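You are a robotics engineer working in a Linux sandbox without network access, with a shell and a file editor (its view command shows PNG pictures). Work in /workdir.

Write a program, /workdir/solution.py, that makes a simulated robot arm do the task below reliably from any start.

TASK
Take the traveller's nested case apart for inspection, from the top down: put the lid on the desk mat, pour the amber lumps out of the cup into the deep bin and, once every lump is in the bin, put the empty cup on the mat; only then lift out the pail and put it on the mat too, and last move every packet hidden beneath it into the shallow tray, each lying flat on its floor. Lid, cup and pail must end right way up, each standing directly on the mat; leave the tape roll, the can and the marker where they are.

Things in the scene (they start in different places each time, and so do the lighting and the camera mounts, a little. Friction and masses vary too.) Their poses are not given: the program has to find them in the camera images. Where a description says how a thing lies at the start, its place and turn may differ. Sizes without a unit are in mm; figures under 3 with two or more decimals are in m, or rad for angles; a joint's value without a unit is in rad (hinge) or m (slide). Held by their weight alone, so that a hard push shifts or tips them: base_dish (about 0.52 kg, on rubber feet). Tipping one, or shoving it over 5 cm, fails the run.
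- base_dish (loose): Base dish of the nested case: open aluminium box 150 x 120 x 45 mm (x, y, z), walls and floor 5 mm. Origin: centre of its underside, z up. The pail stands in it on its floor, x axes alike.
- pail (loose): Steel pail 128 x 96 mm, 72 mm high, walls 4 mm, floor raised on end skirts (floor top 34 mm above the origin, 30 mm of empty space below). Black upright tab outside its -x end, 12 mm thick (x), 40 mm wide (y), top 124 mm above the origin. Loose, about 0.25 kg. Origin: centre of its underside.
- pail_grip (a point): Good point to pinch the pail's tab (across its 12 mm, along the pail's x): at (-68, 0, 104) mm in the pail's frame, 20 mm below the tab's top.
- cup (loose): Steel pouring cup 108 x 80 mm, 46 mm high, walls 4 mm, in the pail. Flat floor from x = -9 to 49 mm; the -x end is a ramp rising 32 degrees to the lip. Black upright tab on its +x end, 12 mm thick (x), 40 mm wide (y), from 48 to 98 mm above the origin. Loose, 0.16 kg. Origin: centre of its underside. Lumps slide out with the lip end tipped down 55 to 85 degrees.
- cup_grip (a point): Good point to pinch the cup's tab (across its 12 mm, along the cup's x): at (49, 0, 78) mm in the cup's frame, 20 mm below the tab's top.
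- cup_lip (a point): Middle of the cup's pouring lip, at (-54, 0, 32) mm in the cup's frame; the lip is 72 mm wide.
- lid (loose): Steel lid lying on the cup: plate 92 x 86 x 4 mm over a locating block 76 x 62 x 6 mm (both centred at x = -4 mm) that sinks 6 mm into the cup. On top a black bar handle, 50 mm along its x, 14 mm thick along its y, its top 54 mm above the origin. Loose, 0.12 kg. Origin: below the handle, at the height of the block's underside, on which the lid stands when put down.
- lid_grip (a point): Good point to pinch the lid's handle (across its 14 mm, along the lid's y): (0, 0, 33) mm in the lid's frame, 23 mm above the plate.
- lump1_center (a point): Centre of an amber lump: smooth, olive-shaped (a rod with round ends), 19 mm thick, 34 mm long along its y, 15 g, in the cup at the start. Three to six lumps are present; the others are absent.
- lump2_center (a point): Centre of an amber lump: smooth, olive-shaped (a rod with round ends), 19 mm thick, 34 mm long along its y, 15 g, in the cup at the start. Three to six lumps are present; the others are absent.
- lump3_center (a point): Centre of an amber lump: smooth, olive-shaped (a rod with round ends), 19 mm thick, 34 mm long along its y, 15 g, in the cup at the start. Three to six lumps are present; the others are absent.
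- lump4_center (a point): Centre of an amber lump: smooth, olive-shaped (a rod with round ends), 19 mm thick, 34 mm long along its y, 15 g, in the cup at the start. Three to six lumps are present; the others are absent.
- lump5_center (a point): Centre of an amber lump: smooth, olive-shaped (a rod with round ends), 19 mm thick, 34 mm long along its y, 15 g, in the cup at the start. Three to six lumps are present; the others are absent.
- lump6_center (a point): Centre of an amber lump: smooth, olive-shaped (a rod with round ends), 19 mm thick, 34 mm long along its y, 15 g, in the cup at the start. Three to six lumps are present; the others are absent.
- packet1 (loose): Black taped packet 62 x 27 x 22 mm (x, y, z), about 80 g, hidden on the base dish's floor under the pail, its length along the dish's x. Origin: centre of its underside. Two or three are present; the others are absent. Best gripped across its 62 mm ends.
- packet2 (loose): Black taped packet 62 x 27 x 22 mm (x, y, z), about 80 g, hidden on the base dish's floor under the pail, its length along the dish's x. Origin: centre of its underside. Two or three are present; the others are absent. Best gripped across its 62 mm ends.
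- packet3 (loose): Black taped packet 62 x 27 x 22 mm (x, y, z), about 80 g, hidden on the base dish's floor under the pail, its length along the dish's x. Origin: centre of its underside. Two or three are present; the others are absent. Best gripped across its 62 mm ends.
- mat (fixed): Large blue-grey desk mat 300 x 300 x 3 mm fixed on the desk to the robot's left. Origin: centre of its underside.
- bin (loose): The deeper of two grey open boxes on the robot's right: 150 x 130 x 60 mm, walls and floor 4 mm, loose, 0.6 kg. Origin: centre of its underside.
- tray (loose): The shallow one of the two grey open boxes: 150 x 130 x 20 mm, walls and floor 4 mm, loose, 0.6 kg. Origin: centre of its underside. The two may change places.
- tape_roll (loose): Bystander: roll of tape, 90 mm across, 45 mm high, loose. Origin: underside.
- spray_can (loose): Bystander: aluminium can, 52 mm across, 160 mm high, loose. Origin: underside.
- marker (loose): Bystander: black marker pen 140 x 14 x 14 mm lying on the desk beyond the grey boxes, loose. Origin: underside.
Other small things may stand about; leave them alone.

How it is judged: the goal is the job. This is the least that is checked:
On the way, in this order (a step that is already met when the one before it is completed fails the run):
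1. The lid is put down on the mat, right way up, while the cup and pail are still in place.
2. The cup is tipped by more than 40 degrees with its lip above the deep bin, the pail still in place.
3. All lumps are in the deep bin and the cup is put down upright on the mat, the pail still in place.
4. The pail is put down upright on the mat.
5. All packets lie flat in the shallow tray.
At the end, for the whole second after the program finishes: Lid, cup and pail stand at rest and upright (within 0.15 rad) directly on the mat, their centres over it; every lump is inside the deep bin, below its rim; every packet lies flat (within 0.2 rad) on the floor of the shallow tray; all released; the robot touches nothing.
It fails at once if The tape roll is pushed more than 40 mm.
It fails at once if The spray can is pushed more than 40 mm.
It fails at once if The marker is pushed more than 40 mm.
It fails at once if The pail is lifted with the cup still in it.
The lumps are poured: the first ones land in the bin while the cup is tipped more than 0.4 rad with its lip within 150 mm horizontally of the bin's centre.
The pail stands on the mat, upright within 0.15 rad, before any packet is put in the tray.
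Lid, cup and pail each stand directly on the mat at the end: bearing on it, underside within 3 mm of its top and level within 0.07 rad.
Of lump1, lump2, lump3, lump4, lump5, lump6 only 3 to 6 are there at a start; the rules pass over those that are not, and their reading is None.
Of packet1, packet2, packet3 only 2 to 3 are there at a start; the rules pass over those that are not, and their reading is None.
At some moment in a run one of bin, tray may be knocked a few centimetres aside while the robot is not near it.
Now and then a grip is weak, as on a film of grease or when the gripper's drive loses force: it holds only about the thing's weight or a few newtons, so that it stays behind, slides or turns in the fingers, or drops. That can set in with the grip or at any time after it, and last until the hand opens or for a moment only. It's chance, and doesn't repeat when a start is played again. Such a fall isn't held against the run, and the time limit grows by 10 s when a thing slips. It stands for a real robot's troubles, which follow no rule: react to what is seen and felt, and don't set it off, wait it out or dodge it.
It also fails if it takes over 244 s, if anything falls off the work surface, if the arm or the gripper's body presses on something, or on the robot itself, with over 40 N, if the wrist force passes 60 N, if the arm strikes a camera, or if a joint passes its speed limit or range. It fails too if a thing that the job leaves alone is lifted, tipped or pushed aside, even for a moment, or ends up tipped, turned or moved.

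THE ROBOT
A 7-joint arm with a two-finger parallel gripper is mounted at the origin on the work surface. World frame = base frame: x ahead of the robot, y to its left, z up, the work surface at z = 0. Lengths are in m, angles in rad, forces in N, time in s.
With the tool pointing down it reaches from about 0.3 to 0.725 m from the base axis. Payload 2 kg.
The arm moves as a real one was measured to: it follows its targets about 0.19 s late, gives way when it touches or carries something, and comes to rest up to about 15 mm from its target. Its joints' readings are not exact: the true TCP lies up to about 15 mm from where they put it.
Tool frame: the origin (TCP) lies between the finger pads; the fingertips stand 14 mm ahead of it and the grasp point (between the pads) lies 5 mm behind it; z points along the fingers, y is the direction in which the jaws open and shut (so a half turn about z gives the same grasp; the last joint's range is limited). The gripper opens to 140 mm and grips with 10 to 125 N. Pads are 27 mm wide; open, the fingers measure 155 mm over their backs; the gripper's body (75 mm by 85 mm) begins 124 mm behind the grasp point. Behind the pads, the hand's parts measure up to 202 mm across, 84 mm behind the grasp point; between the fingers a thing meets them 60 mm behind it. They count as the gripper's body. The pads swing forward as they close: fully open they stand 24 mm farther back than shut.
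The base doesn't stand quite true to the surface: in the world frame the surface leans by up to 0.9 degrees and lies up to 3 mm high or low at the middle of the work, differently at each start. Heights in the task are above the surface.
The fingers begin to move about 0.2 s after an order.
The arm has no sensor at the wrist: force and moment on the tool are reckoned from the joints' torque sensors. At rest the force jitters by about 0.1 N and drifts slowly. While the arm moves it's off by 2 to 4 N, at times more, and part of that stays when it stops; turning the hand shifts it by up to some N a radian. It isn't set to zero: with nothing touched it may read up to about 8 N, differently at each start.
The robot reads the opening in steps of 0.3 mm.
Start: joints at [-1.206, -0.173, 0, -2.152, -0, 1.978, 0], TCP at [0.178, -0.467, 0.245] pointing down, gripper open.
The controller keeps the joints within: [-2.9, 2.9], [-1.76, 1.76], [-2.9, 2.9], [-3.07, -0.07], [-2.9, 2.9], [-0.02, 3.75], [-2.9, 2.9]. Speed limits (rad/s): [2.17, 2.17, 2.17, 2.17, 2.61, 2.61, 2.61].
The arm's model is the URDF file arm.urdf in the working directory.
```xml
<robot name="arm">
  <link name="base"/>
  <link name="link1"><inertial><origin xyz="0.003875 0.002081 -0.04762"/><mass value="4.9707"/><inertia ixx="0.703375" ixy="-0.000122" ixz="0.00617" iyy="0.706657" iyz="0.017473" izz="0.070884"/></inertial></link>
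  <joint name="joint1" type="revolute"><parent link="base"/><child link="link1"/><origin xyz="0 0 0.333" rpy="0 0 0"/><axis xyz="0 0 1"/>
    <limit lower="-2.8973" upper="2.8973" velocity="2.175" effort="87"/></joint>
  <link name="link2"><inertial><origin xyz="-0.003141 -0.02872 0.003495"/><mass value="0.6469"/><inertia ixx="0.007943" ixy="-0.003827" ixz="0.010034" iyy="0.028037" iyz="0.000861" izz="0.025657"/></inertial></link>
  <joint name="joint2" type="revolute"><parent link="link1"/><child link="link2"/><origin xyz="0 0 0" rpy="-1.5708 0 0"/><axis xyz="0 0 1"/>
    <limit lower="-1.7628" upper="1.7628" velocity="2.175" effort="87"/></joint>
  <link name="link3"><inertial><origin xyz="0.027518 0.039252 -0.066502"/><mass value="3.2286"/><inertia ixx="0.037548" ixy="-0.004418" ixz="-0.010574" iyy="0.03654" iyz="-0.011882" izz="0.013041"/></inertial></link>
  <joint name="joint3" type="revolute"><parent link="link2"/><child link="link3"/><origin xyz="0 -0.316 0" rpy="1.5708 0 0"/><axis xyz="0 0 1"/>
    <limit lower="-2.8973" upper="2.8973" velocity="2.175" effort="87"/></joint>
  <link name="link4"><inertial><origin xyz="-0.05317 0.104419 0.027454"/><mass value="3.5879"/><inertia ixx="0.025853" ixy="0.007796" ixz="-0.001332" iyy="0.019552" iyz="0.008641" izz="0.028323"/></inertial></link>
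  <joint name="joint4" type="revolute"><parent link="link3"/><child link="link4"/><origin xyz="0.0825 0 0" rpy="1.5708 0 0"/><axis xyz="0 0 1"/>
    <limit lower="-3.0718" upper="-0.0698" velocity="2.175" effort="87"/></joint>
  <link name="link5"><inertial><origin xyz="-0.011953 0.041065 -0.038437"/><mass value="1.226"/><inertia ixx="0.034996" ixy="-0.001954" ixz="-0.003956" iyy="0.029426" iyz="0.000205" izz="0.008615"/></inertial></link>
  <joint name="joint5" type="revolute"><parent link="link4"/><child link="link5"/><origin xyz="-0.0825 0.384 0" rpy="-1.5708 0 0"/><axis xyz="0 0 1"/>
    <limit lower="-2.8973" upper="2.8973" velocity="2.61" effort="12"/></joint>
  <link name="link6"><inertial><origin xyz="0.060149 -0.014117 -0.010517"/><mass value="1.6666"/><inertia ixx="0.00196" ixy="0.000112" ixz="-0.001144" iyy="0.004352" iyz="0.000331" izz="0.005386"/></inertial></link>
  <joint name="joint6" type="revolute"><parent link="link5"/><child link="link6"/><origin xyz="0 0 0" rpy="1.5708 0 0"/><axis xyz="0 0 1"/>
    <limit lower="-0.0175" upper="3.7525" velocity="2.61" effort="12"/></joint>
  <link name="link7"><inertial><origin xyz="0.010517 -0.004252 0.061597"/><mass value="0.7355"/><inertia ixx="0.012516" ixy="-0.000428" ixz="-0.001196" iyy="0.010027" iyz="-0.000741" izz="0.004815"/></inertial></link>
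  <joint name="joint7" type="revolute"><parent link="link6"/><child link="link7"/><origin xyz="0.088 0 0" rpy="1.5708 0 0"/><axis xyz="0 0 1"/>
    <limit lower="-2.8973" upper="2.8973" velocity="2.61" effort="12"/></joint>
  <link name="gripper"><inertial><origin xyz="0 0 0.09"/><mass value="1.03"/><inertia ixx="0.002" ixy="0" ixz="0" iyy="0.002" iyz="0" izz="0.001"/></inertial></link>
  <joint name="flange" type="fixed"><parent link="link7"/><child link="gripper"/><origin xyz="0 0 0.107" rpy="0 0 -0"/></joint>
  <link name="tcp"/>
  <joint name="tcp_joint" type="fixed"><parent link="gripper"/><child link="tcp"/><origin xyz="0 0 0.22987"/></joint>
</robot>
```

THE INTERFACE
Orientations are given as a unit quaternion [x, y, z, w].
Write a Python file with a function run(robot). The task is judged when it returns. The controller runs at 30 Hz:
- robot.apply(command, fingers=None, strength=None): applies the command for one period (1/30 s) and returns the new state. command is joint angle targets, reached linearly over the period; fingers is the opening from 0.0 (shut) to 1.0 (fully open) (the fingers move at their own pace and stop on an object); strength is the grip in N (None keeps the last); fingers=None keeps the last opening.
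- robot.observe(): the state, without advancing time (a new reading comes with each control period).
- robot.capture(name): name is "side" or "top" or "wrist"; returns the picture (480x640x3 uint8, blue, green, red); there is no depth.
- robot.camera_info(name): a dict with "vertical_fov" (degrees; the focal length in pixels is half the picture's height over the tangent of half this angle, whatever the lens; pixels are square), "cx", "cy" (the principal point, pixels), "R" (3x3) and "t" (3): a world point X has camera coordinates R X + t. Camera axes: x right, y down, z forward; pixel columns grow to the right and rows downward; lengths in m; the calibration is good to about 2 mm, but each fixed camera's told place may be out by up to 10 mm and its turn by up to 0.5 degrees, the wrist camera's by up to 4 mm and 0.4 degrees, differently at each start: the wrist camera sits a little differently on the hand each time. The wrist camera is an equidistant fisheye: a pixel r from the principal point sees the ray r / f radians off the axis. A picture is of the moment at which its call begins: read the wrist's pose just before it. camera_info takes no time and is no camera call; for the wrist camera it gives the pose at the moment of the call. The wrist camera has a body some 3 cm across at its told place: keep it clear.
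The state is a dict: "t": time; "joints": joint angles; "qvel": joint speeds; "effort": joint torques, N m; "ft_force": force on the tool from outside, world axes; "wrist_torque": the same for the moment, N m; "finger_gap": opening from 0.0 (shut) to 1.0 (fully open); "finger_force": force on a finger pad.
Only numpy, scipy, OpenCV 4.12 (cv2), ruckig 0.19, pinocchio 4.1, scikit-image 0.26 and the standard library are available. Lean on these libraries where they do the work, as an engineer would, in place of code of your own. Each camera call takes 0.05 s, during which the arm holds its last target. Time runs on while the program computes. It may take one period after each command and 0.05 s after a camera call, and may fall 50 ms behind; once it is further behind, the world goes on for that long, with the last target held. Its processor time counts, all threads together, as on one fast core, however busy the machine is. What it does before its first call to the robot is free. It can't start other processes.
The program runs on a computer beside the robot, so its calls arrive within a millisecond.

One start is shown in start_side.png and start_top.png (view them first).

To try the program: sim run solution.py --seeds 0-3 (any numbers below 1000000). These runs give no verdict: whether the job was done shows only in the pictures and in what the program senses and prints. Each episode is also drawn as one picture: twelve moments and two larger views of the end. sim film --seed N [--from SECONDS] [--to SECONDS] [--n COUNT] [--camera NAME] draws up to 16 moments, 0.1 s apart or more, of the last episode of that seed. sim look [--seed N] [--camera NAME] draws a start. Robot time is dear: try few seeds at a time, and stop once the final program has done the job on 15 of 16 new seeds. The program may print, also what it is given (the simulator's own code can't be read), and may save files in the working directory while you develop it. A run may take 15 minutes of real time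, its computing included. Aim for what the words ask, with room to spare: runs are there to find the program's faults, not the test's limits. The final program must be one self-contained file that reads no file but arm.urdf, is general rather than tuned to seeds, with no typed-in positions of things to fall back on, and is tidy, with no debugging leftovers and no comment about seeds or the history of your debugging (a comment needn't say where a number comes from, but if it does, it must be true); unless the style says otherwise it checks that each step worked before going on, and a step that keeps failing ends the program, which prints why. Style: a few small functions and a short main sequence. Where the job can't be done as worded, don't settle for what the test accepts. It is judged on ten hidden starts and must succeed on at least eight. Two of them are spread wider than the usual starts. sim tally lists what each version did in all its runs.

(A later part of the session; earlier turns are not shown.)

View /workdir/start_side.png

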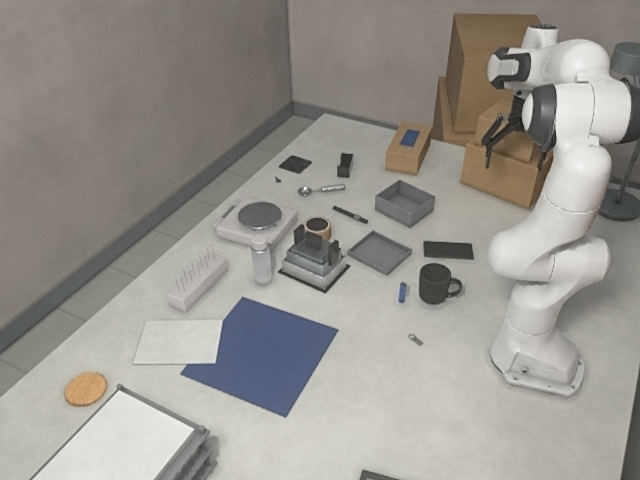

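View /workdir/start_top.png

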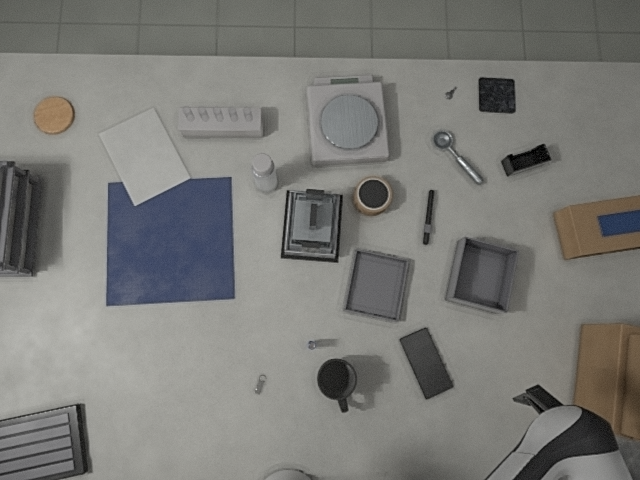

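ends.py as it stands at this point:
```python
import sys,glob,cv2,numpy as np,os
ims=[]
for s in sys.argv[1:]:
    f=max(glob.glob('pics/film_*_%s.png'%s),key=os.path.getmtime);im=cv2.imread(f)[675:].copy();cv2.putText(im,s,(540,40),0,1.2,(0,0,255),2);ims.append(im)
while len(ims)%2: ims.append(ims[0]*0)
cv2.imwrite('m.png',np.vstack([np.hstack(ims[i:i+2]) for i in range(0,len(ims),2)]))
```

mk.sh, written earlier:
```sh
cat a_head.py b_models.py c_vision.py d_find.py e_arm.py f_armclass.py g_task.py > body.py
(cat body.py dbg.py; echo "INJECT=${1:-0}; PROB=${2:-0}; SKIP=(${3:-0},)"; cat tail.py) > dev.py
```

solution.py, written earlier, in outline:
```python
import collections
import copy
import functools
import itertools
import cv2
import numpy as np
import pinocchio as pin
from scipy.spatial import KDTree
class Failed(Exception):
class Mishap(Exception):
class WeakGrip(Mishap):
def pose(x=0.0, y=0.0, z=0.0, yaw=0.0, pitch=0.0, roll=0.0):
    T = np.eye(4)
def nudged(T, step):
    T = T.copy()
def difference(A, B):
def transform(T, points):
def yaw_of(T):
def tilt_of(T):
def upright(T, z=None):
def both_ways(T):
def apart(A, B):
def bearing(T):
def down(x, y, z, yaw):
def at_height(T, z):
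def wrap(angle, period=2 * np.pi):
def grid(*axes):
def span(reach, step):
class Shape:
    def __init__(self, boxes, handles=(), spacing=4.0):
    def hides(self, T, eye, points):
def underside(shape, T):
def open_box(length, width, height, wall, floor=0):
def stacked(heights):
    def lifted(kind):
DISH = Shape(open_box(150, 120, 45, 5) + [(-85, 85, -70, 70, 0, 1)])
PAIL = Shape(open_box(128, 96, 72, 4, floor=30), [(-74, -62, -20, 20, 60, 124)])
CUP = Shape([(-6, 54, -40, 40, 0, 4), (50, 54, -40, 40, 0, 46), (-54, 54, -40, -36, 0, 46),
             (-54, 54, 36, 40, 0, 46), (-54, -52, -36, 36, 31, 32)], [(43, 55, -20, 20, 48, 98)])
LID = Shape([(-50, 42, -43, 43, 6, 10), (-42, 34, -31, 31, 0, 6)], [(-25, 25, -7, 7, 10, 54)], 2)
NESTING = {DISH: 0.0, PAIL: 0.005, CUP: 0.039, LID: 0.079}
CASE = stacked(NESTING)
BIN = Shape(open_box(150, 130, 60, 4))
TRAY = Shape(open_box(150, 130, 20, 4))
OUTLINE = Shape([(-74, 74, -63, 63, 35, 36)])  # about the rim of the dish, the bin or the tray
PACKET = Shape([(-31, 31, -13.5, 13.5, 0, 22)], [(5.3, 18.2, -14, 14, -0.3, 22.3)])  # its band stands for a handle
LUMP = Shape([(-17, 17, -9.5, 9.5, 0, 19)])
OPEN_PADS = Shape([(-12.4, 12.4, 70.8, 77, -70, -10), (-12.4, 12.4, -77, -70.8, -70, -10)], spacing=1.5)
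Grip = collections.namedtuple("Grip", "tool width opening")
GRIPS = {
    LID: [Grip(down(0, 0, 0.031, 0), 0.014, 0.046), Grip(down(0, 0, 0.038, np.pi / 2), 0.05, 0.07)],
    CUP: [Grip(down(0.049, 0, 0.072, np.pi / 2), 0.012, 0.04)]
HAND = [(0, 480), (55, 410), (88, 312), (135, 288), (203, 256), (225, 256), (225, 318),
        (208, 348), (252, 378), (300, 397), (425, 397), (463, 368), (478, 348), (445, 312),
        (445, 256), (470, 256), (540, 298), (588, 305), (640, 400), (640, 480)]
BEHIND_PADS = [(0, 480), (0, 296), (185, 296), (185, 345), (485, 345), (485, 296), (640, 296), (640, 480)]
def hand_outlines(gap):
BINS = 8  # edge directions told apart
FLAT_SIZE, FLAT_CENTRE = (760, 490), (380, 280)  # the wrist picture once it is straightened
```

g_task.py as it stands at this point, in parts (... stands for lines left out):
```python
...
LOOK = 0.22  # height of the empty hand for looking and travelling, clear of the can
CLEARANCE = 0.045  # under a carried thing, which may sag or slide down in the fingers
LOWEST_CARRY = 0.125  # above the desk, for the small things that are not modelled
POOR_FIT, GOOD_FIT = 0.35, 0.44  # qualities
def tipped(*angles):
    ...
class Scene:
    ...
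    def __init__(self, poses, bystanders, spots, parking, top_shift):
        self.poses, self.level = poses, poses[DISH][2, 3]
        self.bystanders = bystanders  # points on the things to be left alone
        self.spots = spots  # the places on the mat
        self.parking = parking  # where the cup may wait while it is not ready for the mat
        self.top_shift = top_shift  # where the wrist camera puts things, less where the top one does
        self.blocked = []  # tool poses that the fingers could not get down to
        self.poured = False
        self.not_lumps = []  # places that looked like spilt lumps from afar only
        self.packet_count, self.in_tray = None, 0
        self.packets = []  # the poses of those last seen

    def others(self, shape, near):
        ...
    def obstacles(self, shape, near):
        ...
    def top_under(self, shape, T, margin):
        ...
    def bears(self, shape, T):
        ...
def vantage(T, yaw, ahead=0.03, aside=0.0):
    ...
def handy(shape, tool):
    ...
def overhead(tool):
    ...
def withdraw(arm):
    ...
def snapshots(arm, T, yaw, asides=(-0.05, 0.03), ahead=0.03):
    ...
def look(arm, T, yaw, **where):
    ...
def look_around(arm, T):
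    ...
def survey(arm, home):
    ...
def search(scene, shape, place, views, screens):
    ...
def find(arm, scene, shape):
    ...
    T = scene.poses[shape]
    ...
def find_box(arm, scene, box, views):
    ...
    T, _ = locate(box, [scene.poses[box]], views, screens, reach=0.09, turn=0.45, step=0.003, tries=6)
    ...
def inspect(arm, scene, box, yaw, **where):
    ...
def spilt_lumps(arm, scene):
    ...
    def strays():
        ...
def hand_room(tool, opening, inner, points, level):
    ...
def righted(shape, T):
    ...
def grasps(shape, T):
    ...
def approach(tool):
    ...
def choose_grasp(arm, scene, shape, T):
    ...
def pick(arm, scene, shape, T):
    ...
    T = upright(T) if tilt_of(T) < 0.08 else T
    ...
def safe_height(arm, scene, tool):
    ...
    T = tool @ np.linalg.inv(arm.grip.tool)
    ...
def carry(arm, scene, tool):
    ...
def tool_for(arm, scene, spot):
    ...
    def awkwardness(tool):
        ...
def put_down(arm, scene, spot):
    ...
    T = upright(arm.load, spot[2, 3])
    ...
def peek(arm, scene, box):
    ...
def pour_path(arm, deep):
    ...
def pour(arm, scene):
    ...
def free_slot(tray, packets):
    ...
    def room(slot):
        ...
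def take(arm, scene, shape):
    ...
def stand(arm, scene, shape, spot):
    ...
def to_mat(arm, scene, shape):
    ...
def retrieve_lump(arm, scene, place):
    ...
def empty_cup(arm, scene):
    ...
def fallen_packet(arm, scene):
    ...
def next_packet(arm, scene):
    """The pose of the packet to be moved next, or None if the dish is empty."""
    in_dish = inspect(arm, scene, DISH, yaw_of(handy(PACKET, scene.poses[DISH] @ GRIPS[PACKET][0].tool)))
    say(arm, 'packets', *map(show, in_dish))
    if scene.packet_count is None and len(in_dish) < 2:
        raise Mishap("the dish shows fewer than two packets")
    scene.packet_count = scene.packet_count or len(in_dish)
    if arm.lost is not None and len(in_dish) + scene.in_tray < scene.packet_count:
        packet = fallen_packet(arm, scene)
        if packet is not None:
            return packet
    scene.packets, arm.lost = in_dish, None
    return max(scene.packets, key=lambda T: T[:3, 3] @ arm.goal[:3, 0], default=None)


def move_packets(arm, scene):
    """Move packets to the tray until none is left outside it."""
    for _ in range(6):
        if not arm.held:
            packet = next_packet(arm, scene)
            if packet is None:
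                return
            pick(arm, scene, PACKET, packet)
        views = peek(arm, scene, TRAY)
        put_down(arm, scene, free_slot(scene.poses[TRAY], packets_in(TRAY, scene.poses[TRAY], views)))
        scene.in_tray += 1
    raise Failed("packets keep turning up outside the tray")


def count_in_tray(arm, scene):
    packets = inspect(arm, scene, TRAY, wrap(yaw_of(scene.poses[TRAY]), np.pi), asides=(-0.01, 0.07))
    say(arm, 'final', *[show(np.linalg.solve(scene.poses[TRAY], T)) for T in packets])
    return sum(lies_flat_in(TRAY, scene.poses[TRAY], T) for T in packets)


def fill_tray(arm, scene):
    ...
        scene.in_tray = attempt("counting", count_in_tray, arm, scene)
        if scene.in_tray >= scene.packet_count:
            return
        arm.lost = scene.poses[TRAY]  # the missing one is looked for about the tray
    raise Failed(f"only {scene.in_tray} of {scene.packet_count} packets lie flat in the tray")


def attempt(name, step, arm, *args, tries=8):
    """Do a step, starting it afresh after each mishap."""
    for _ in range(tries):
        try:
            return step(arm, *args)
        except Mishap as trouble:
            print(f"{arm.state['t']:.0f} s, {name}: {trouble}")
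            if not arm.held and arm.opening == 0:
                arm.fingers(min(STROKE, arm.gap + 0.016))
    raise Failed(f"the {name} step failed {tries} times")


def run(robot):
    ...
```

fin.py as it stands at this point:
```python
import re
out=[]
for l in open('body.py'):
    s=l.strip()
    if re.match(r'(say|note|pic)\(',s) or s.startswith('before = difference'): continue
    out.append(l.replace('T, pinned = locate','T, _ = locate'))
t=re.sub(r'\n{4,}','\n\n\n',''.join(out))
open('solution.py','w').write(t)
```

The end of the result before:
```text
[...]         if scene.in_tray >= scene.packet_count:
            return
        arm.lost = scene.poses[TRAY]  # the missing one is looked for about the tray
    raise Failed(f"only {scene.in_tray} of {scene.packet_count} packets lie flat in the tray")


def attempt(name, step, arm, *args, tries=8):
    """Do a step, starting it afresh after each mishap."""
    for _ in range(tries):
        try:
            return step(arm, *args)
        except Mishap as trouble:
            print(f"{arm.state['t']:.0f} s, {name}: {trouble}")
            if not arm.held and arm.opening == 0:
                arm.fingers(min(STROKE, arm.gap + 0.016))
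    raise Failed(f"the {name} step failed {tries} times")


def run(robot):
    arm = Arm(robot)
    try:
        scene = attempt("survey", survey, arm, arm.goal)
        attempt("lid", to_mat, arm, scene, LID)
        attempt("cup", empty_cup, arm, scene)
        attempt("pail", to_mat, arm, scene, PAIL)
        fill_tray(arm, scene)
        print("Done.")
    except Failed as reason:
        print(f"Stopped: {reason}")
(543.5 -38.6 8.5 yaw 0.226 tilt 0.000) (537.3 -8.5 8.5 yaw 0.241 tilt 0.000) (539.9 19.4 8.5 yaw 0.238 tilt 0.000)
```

```bash
cd /workdir && md5sum solution.py; (sim run solution.py --seeds 300-303; sim run solution.py --seeds 304-307) 2>&1 | tee f3.txt | grep -v drawn; sim tally | tail -1; python3 ends.py 300 301 302 303 304 305 306 307
```

View /workdir/m.png

```text
a390716c4ebb454bc7ed0d3fe2499c9c  solution.py
seed 300: ran (118.69 s, 6.28 s of it while the program computed)
  peaks (forces smoothed over 0.04 s; joint_speed as a share of its limit): {'wrist_N': 8.95, 'joint_speed': 0.55}
  printed:
    Done.
seed 301: ran (199.44 s, 17.84 s of it while the program computed)
  peaks (forces smoothed over 0.04 s; joint_speed as a share of its limit): {'wrist_N': 8.47, 'joint_speed': 0.53}
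  printed:
    Stopped: only 1 of 3 packets lie flat in the tray
seed 302: ran (138.37 s, 7.16 s of it while the program computed)
  peaks (forces smoothed over 0.04 s; joint_speed as a share of its limit): {'wrist_N': 9.37, 'joint_speed': 0.55}
  printed:
    Done.
seed 303: ran (131.77 s, 7.13 s of it while the program computed)
  peaks (forces smoothed over 0.04 s; joint_speed as a share of its limit): {'wrist_N': 13.38, 'joint_speed': 0.52}
  printed:
    Done.
4 run
seed 304: ran (121.06 s, 7.17 s of it while the program computed)
  peaks (forces smoothed over 0.04 s; joint_speed as a share of its limit): {'wrist_N': 9.89, 'joint_speed': 0.52}
  printed:
    Done.
seed 305: ran (129.73 s, 7.88 s of it while the program computed)
  peaks (forces smoothed over 0.04 s; joint_speed as a share of its limit): {'wrist_N': 8.41, 'joint_speed': 0.52}
  printed:
    83 s, packets: it slipped out of the fingers
    Done.
seed 306: ran (148.31 s, 10.26 s of it while the program computed)
  peaks (forces smoothed over 0.04 s; joint_speed as a share of its limit): {'wrist_N': 8.95, 'joint_speed': 0.52}
  printed:
    65 s, pail: it slipped out of the fingers
    Done.
seed 307: ran (119.16 s, 7.17 s of it while the program computed)
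  peaks (forces smoothed over 0.04 s; joint_speed as a share of its limit): {'wrist_N': 8.69, 'joint_speed': 0.53}
  printed:
    Done.
4 run
version 16, solution.py as it stands: 8 runs, on seeds 300-307; peak wrist force 13 N, highest fall 82 mm, largest shift of a thing to be left alone 6 mm
```

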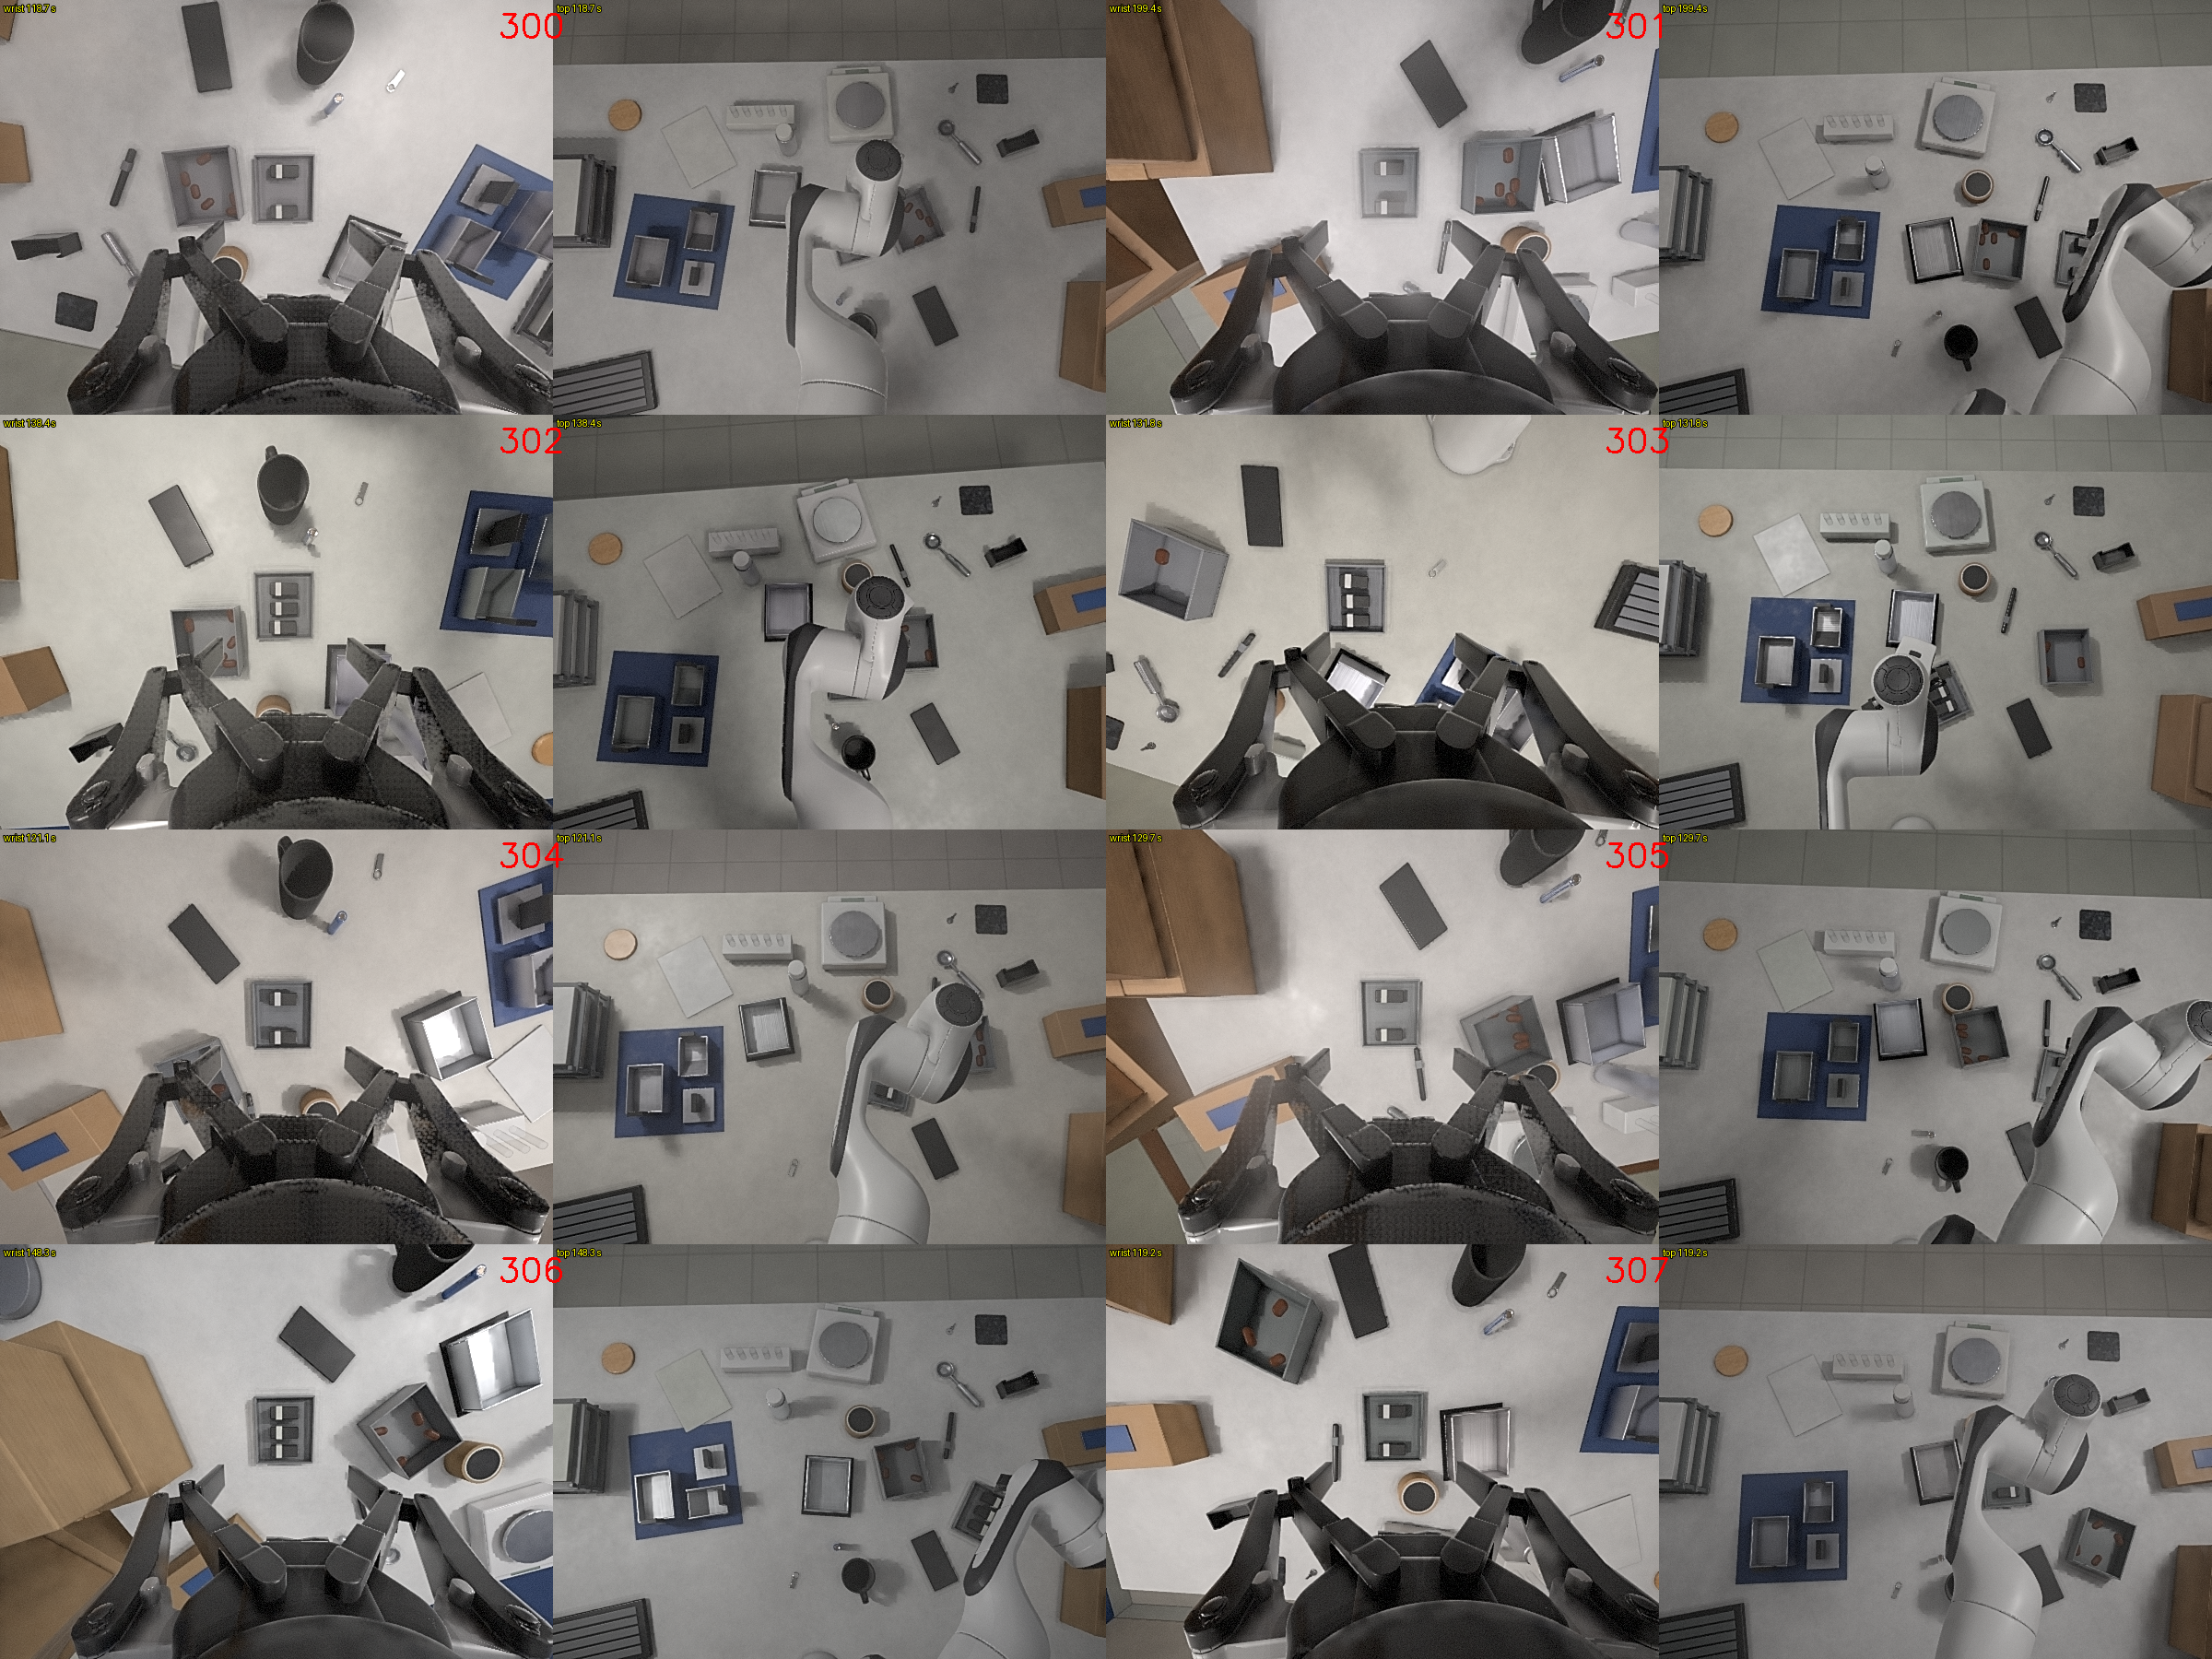

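```bash
cd /workdir && sim film --seed 301 --from 76 --to 196 --n 16 --camera wrist; for s in 300 302 303 304 305 306 307 301; do sim film --seed $s --from 0 --to 115 --n 2 --camera top; done; sim --help 2>&1 | head -30
```

```text
picture: /workdir/pics/part_11_301.png
picture: /workdir/pics/part_12_300.png
picture: /workdir/pics/part_13_302.png
picture: /workdir/pics/part_14_303.png
picture: /workdir/pics/part_15_304.png
picture: /workdir/pics/part_16_305.png
picture: /workdir/pics/part_17_306.png
picture: /workdir/pics/part_18_307.png
picture: /workdir/pics/part_19_301.png
usage: sim [-h] {run,look,film,tally} ...

positional arguments:
  {run,look,film,tally}

options:
  -h, --help            show this help message and exit
```

View /workdir/pics/part_11_301.png

```bash
cd /workdir && python3 - <<'E'
import cv2,glob,numpy as np
ims=[]
for f in sorted(glob.glob('pics/part_1[2-9]_30*.png')):
    im=cv2.imread(f);w=im.shape[1]//2;a,b=[cv2.cvtColor(x[:450],cv2.COLOR_BGR2GRAY) for x in (im[:,:w],im[:,w:])]
    o=cv2.convertScaleAbs(np.dstack([b,b,a]),alpha=1.5);cv2.putText(o,f[-7:-4],(250,30),0,1,(0,255,0),2);ims.append(o);print(im.shape)
ims.append(ims[0]*0)
cv2.imwrite('m.png',np.vstack([np.hstack(ims[i:i+3]) for i in (0,3,6)]))
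E
```

View /workdir/m.png

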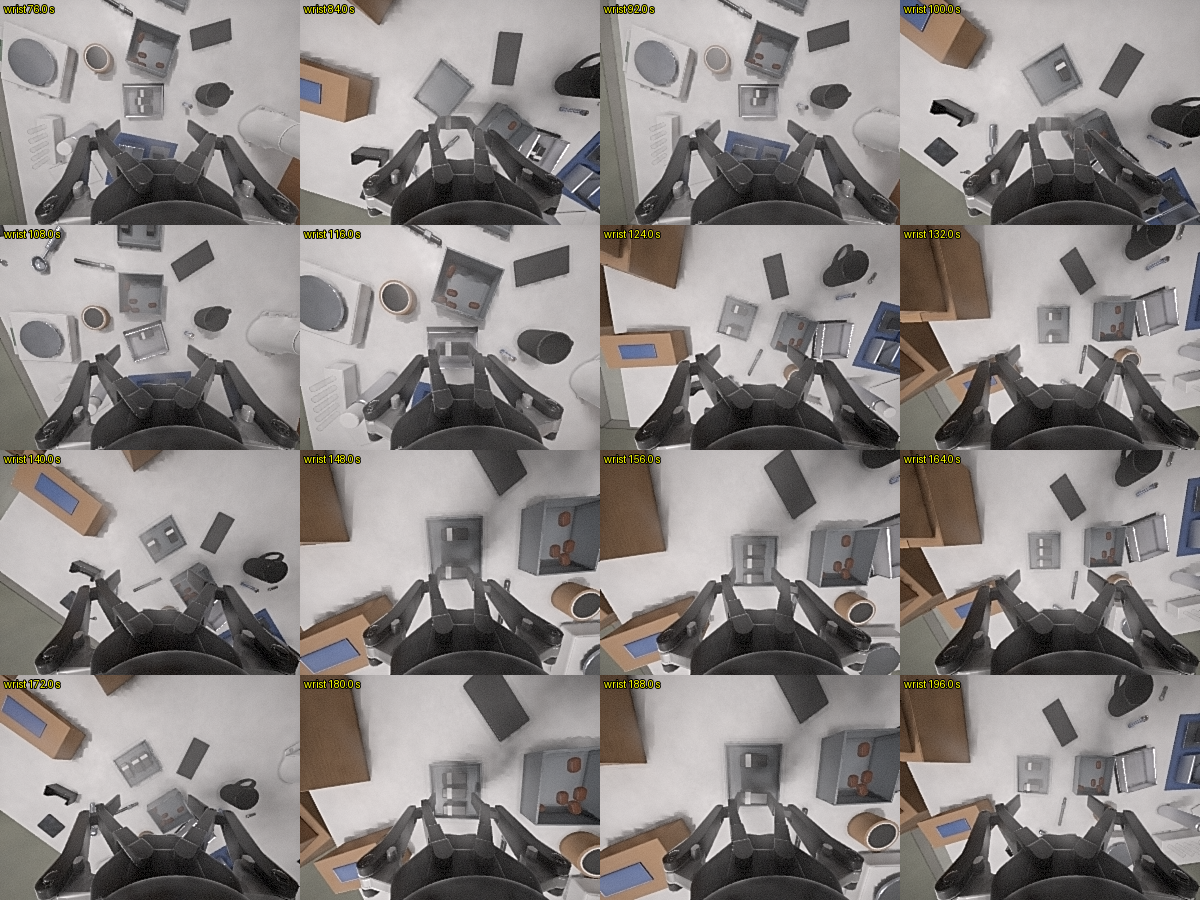

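```text
(450, 1200, 3)
(450, 1200, 3)
(450, 1200, 3)
(450, 1200, 3)
(450, 1200, 3)
(450, 1200, 3)
(450, 1200, 3)
(450, 1200, 3)
```

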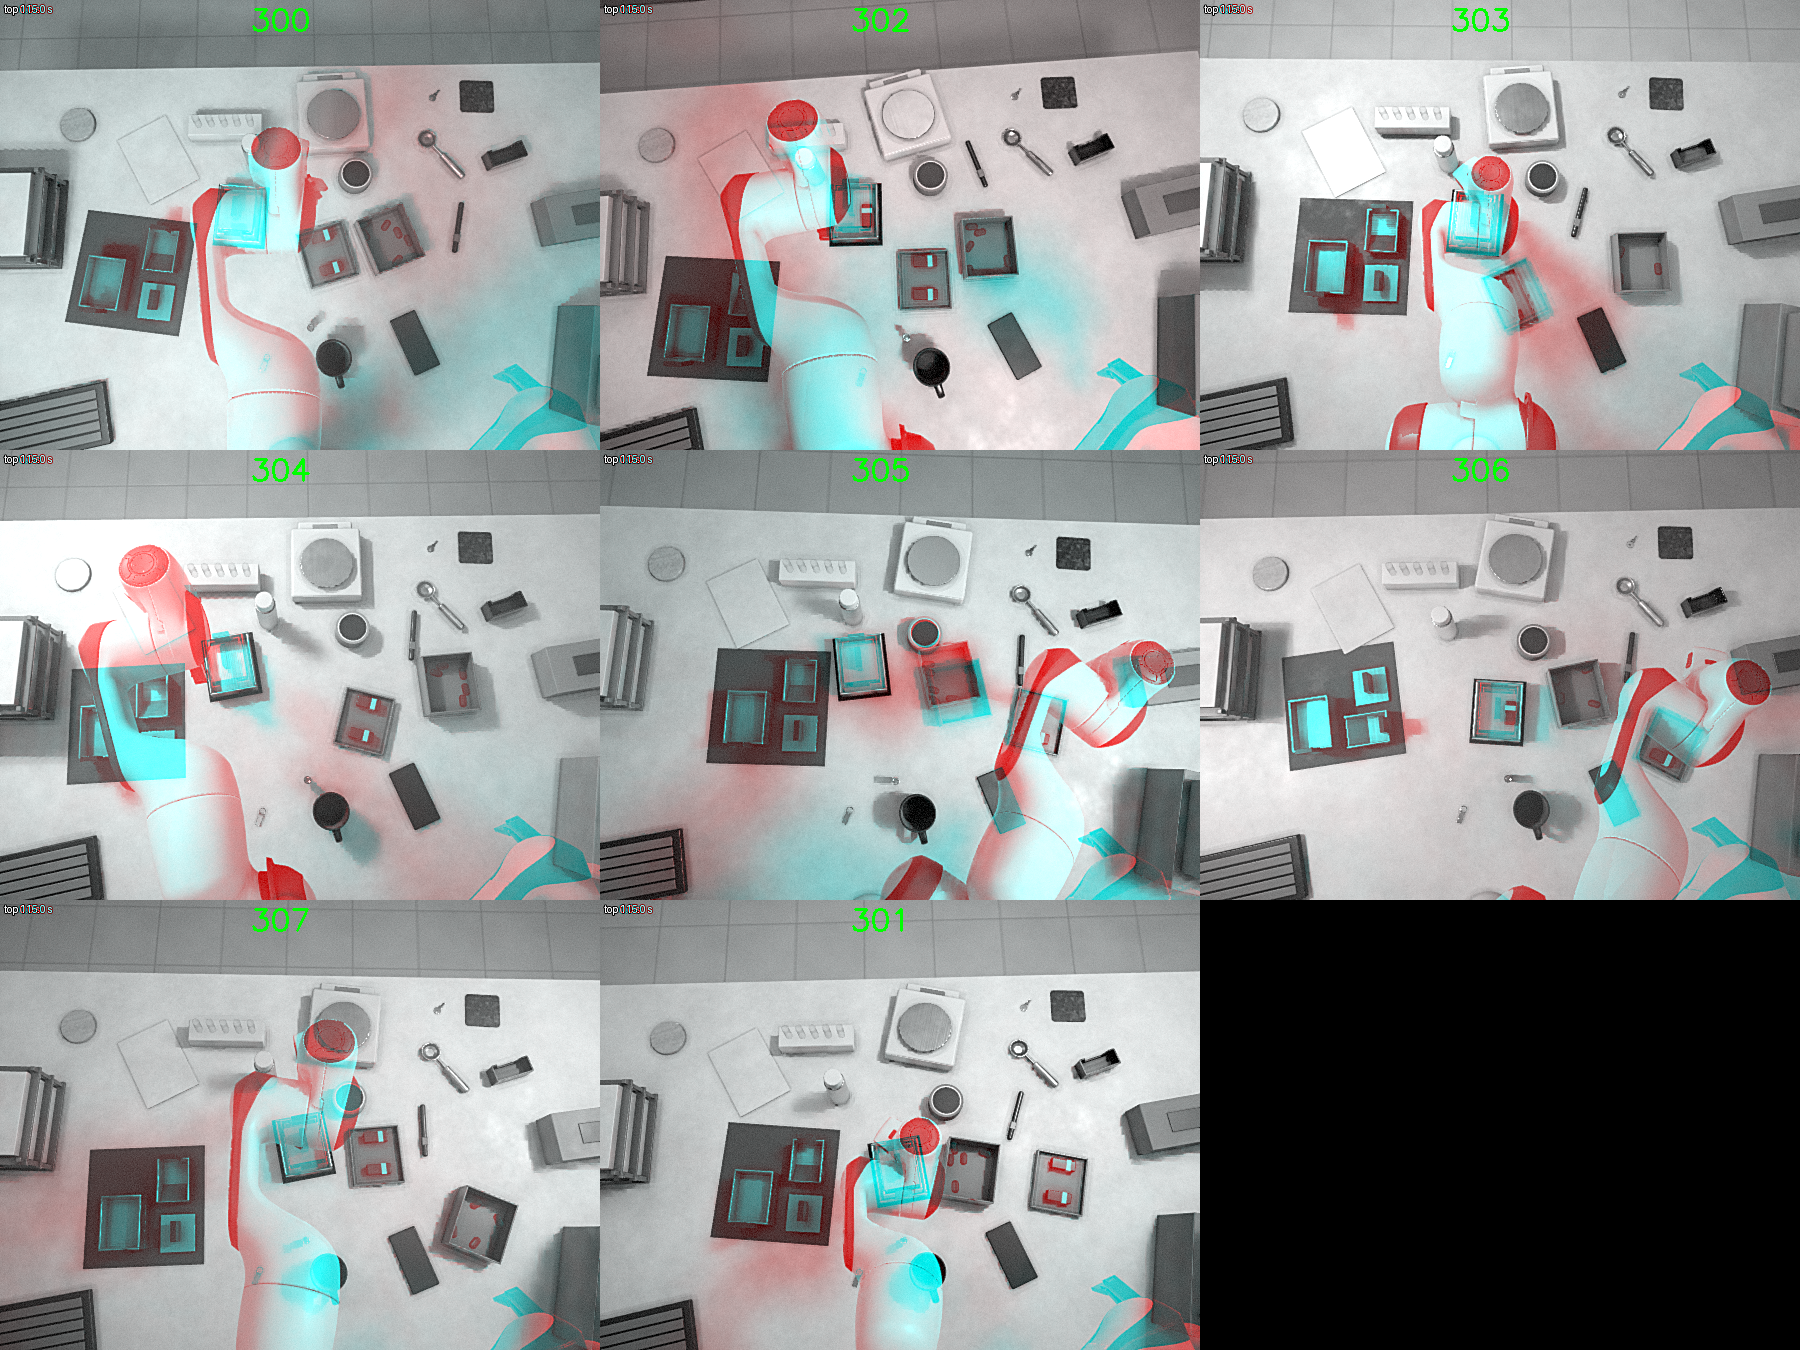

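```bash
cd /workdir && python3 - <<'E'
def sub(f,a,b):
    s=open(f).read(); assert s.count(a)==1,(f,a,s.count(a)); open(f,'w').write(s.replace(a,b))
sub('g_task.py','''        self.packet_count, self.in_tray = None, 0
''','''        self.packet_count = None
        self.placed = []  # the packets put in the tray, in its frame
''')
sub('g_task.py','len(in_dish) + scene.in_tray < scene.packet_count','len(in_dish) + len(scene.placed) < scene.packet_count')
sub('g_task.py','''        views = peek(arm, scene, TRAY)
        put_down(arm, scene, free_slot(scene.poses[TRAY], packets_in(TRAY, scene.poses[TRAY], views)))
        scene.in_tray += 1
''','''        views, tray = peek(arm, scene, TRAY), scene.poses[TRAY]
        slot = free_slot(tray, packets_in(TRAY, tray, views) + [tray @ T for T in scene.placed])
        scene.placed.append(np.linalg.solve(tray, put_down(arm, scene, slot)))
''')
s=open('g_task.py').read();a=s.index('def count_in_tray');b=s.index('def attempt')
s=s[:a]+'''def flat_in_tray(arm, scene):
    """The packets seen lying flat in the tray, in its frame; glare may hide one from some places."""
    flat = []
    for ahead in (0.03, 0.12, -0.03):
        packets = inspect(arm, scene, TRAY, wrap(yaw_of(scene.poses[TRAY]), np.pi), asides=(-0.01, 0.07), ahead=ahead)
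        seen = [np.linalg.solve(scene.poses[TRAY], T) for T in packets if lies_flat_in(TRAY, scene.poses[TRAY], T)]
        say(arm, 'final', *map(show, seen))
        flat += [T for T in seen if all(apart(T, other) > 0.02 for other in flat)]
        if len(flat) >= scene.packet_count:
            break
    return flat


def fill_tray(arm, scene):
    for _ in range(3):
        attempt("packets", move_packets, arm, scene)
        scene.placed = attempt("counting", flat_in_tray, arm, scene)
        if len(scene.placed) >= scene.packet_count:
            return
        arm.lost = scene.poses[TRAY]  # the missing one is looked for about the tray
    raise Failed(f"only {len(scene.placed)} of {scene.packet_count} packets lie flat in the tray")


'''+s[b:]
open('g_task.py','w').write(s)
E
sh mk.sh 0; sim run dev.py --seeds 301 > o.txt 2>&1; grep -v "parking\|cost 0.0 \| find " o.txt | cut -c1-200
```

```text
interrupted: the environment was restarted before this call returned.
```

Call bash:
```json
{"restart": true}
```

```bash
cd /workdir; md5sum solution.py; cp solution.py v16.py; grep -c "def flat_in_tray\|scene.placed" g_task.py; grep -c "scene.in_tray" g_task.py; tail -5 o.txt | cut -c1-160; pgrep -af "sim run" | head -3; timeout 20 sim tally | tail -4
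```

```text
a390716c4ebb454bc7ed0d3fe2499c9c  solution.py
7
0
version 14, solution.py: 8 runs, on seeds 200-207; peak wrist force 15 N, highest fall 84 mm, largest shift of a thing to be left alone 0 mm
version 15, dev.py: 2 runs, on seeds 103,202; peak wrist force 13 N, highest fall 81 mm, largest shift of a thing to be left alone 0 mm
version 16, solution.py as it stands: 8 runs, on seeds 300-307; peak wrist force 13 N, highest fall 82 mm, largest shift of a thing to be left alone 6 mm
version 17, dev.py: 1 runs, on seeds 301; peak wrist force 9 N, highest fall 77 mm, largest shift of a thing to be left alone 0 mm
```

```bash
cd /workdir && sh mk.sh 0 && sed "s/open('solution.py','w')/open('cand.py','w')/" fin.py > fin2.py && python3 fin2.py && python3 -m py_compile cand.py && grep -c "say(\|note(\|pic(\|show(" cand.py; awk 'length>120' cand.py; diff v16.py cand.py | grep -c '^[<>]'; timeout 640 sim run cand.py --seeds 301,308,309,310 > f4.txt 2>&1; echo rc $?; cat f4.txt; timeout 15 sim tally | tail -1; python3 ends.py 301 308 309 310
```

```text
0
30
rc 0
seed 301: ran (171.67 s, 12.01 s of it while the program computed)
  peaks (forces smoothed over 0.04 s; joint_speed as a share of its limit): {'wrist_N': 8.6, 'joint_speed': 0.53}
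  printed:
    Done.
seed 308: ran (136.17 s, 9.08 s of it while the program computed)
  peaks (forces smoothed over 0.04 s; joint_speed as a share of its limit): {'wrist_N': 9.91, 'joint_speed': 0.51}
  printed:
    Done.
seed 309: ran (149.78 s, 8.42 s of it while the program computed)
  peaks (forces smoothed over 0.04 s; joint_speed as a share of its limit): {'wrist_N': 10.62, 'joint_speed': 0.53}
  printed:
    15 s, lid: the grip went weak
    39 s, cup: the grip went weak
    Done.
seed 310: ran (127.52 s, 7.67 s of it while the program computed)
  peaks (forces smoothed over 0.04 s; joint_speed as a share of its limit): {'wrist_N': 9.05, 'joint_speed': 0.53}
  printed:
    32 s, cup: the grip went weak
    Done.
seed 301 drawn, picture: /workdir/pics/film_73_301.png
seed 308 drawn, picture: /workdir/pics/film_73_308.png
seed 309 drawn, picture: /workdir/pics/film_73_309.png
seed 310 drawn, picture: /workdir/pics/film_73_310.png
4 run
version 18, cand.py: 4 runs, on seeds 301,308-310; peak wrist force 11 N, highest fall 78 mm, largest shift of a thing to be left alone 0 mm
```

View /workdir/m.png

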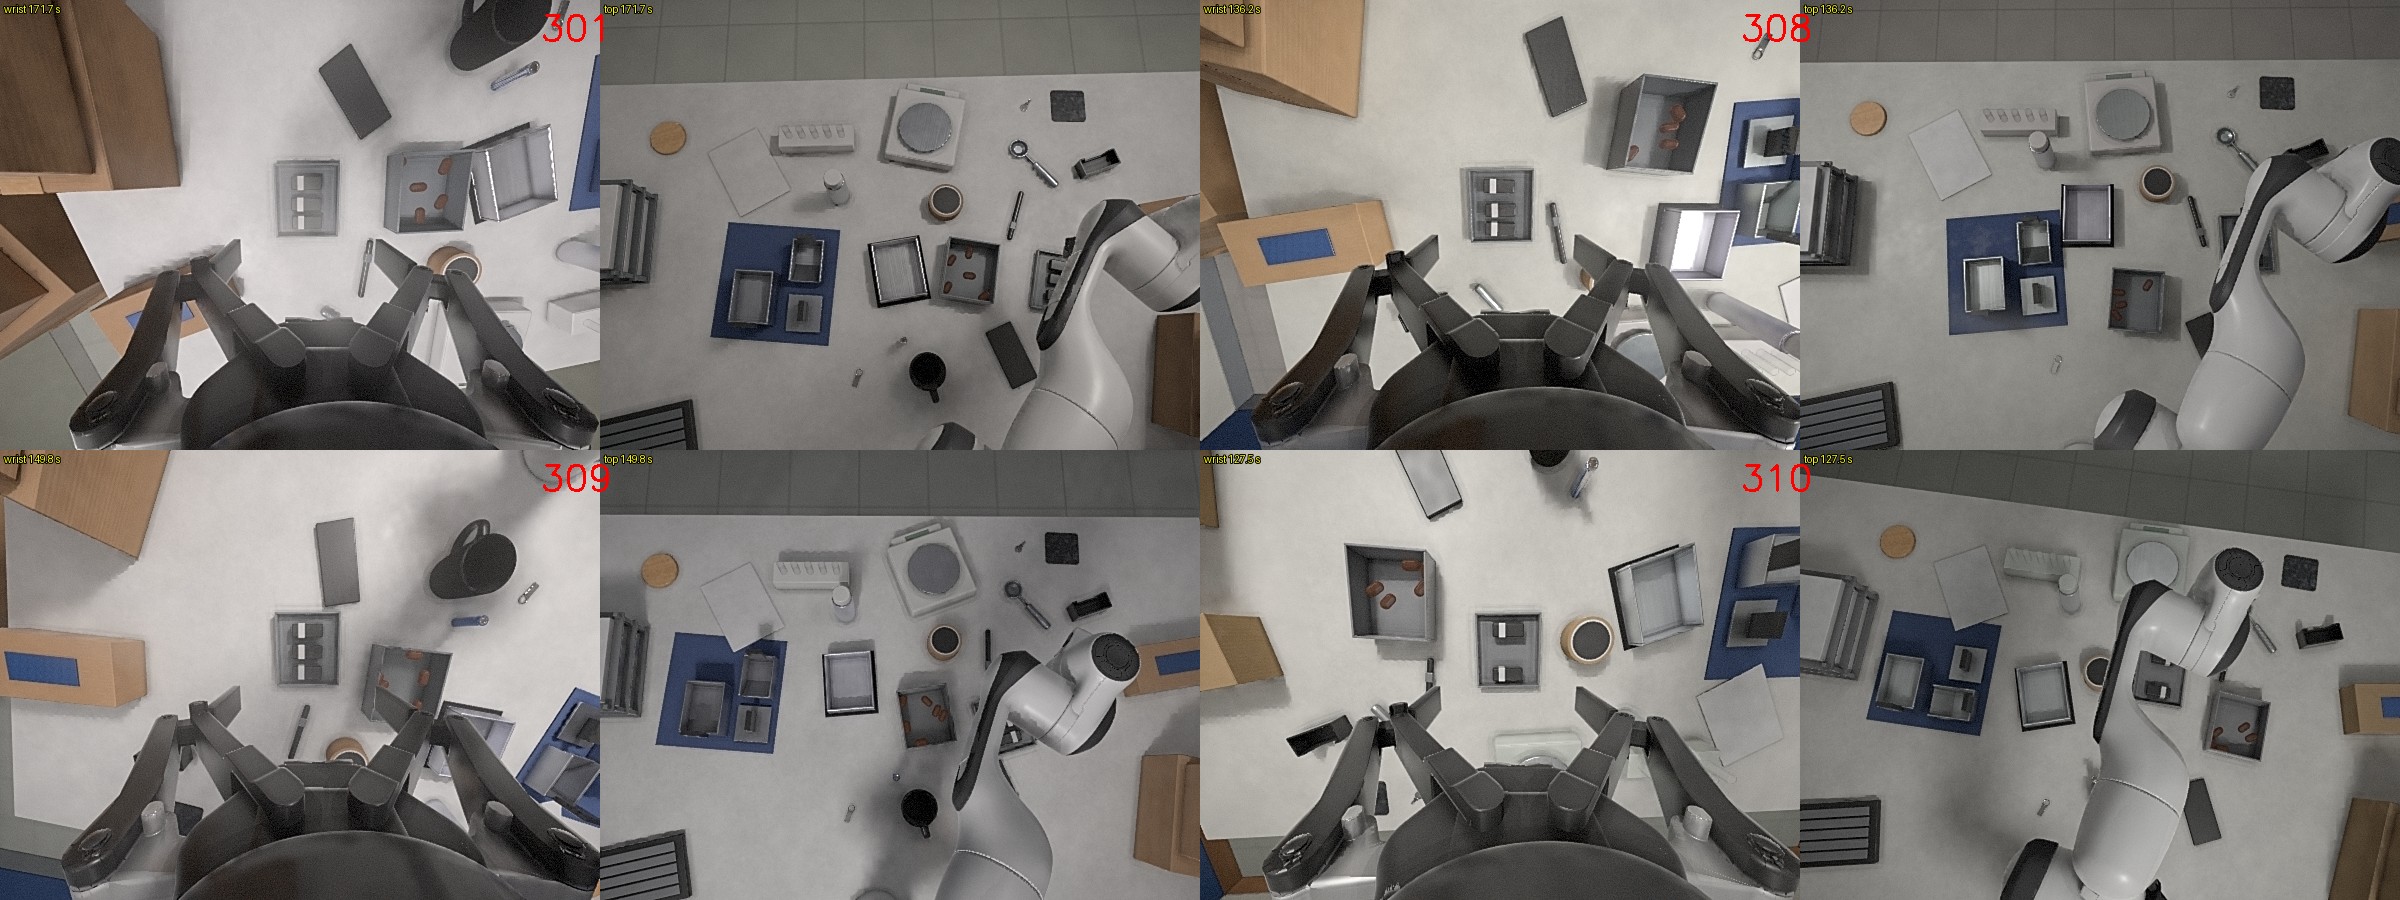

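```bash
cd /workdir && cp cand.py solution.py && python3 -c "import solution; print(solution.run)" && grep -nic "seed\|debug\|pickle\|imwrite\|say(\|note(" solution.py; grep -n "print(\|open(\|urdf" solution.py; wc -l solution.py; timeout 15 sim tally | tail -1
```

```text
<function run at 0x7f35ea13f600>
0
652:MODEL = pin.buildModelFromUrdf("arm.urdf")
1337:            print(f"{arm.state['t']:.0f} s, {name}: {trouble}")
1351:        print("Done.")
1353:        print(f"Stopped: {reason}")
1353 solution.py
version 18, cand.py as it stands: 4 runs, on seeds 301,308-310; peak wrist force 11 N, highest fall 78 mm, largest shift of a thing to be left alone 0 mm
```

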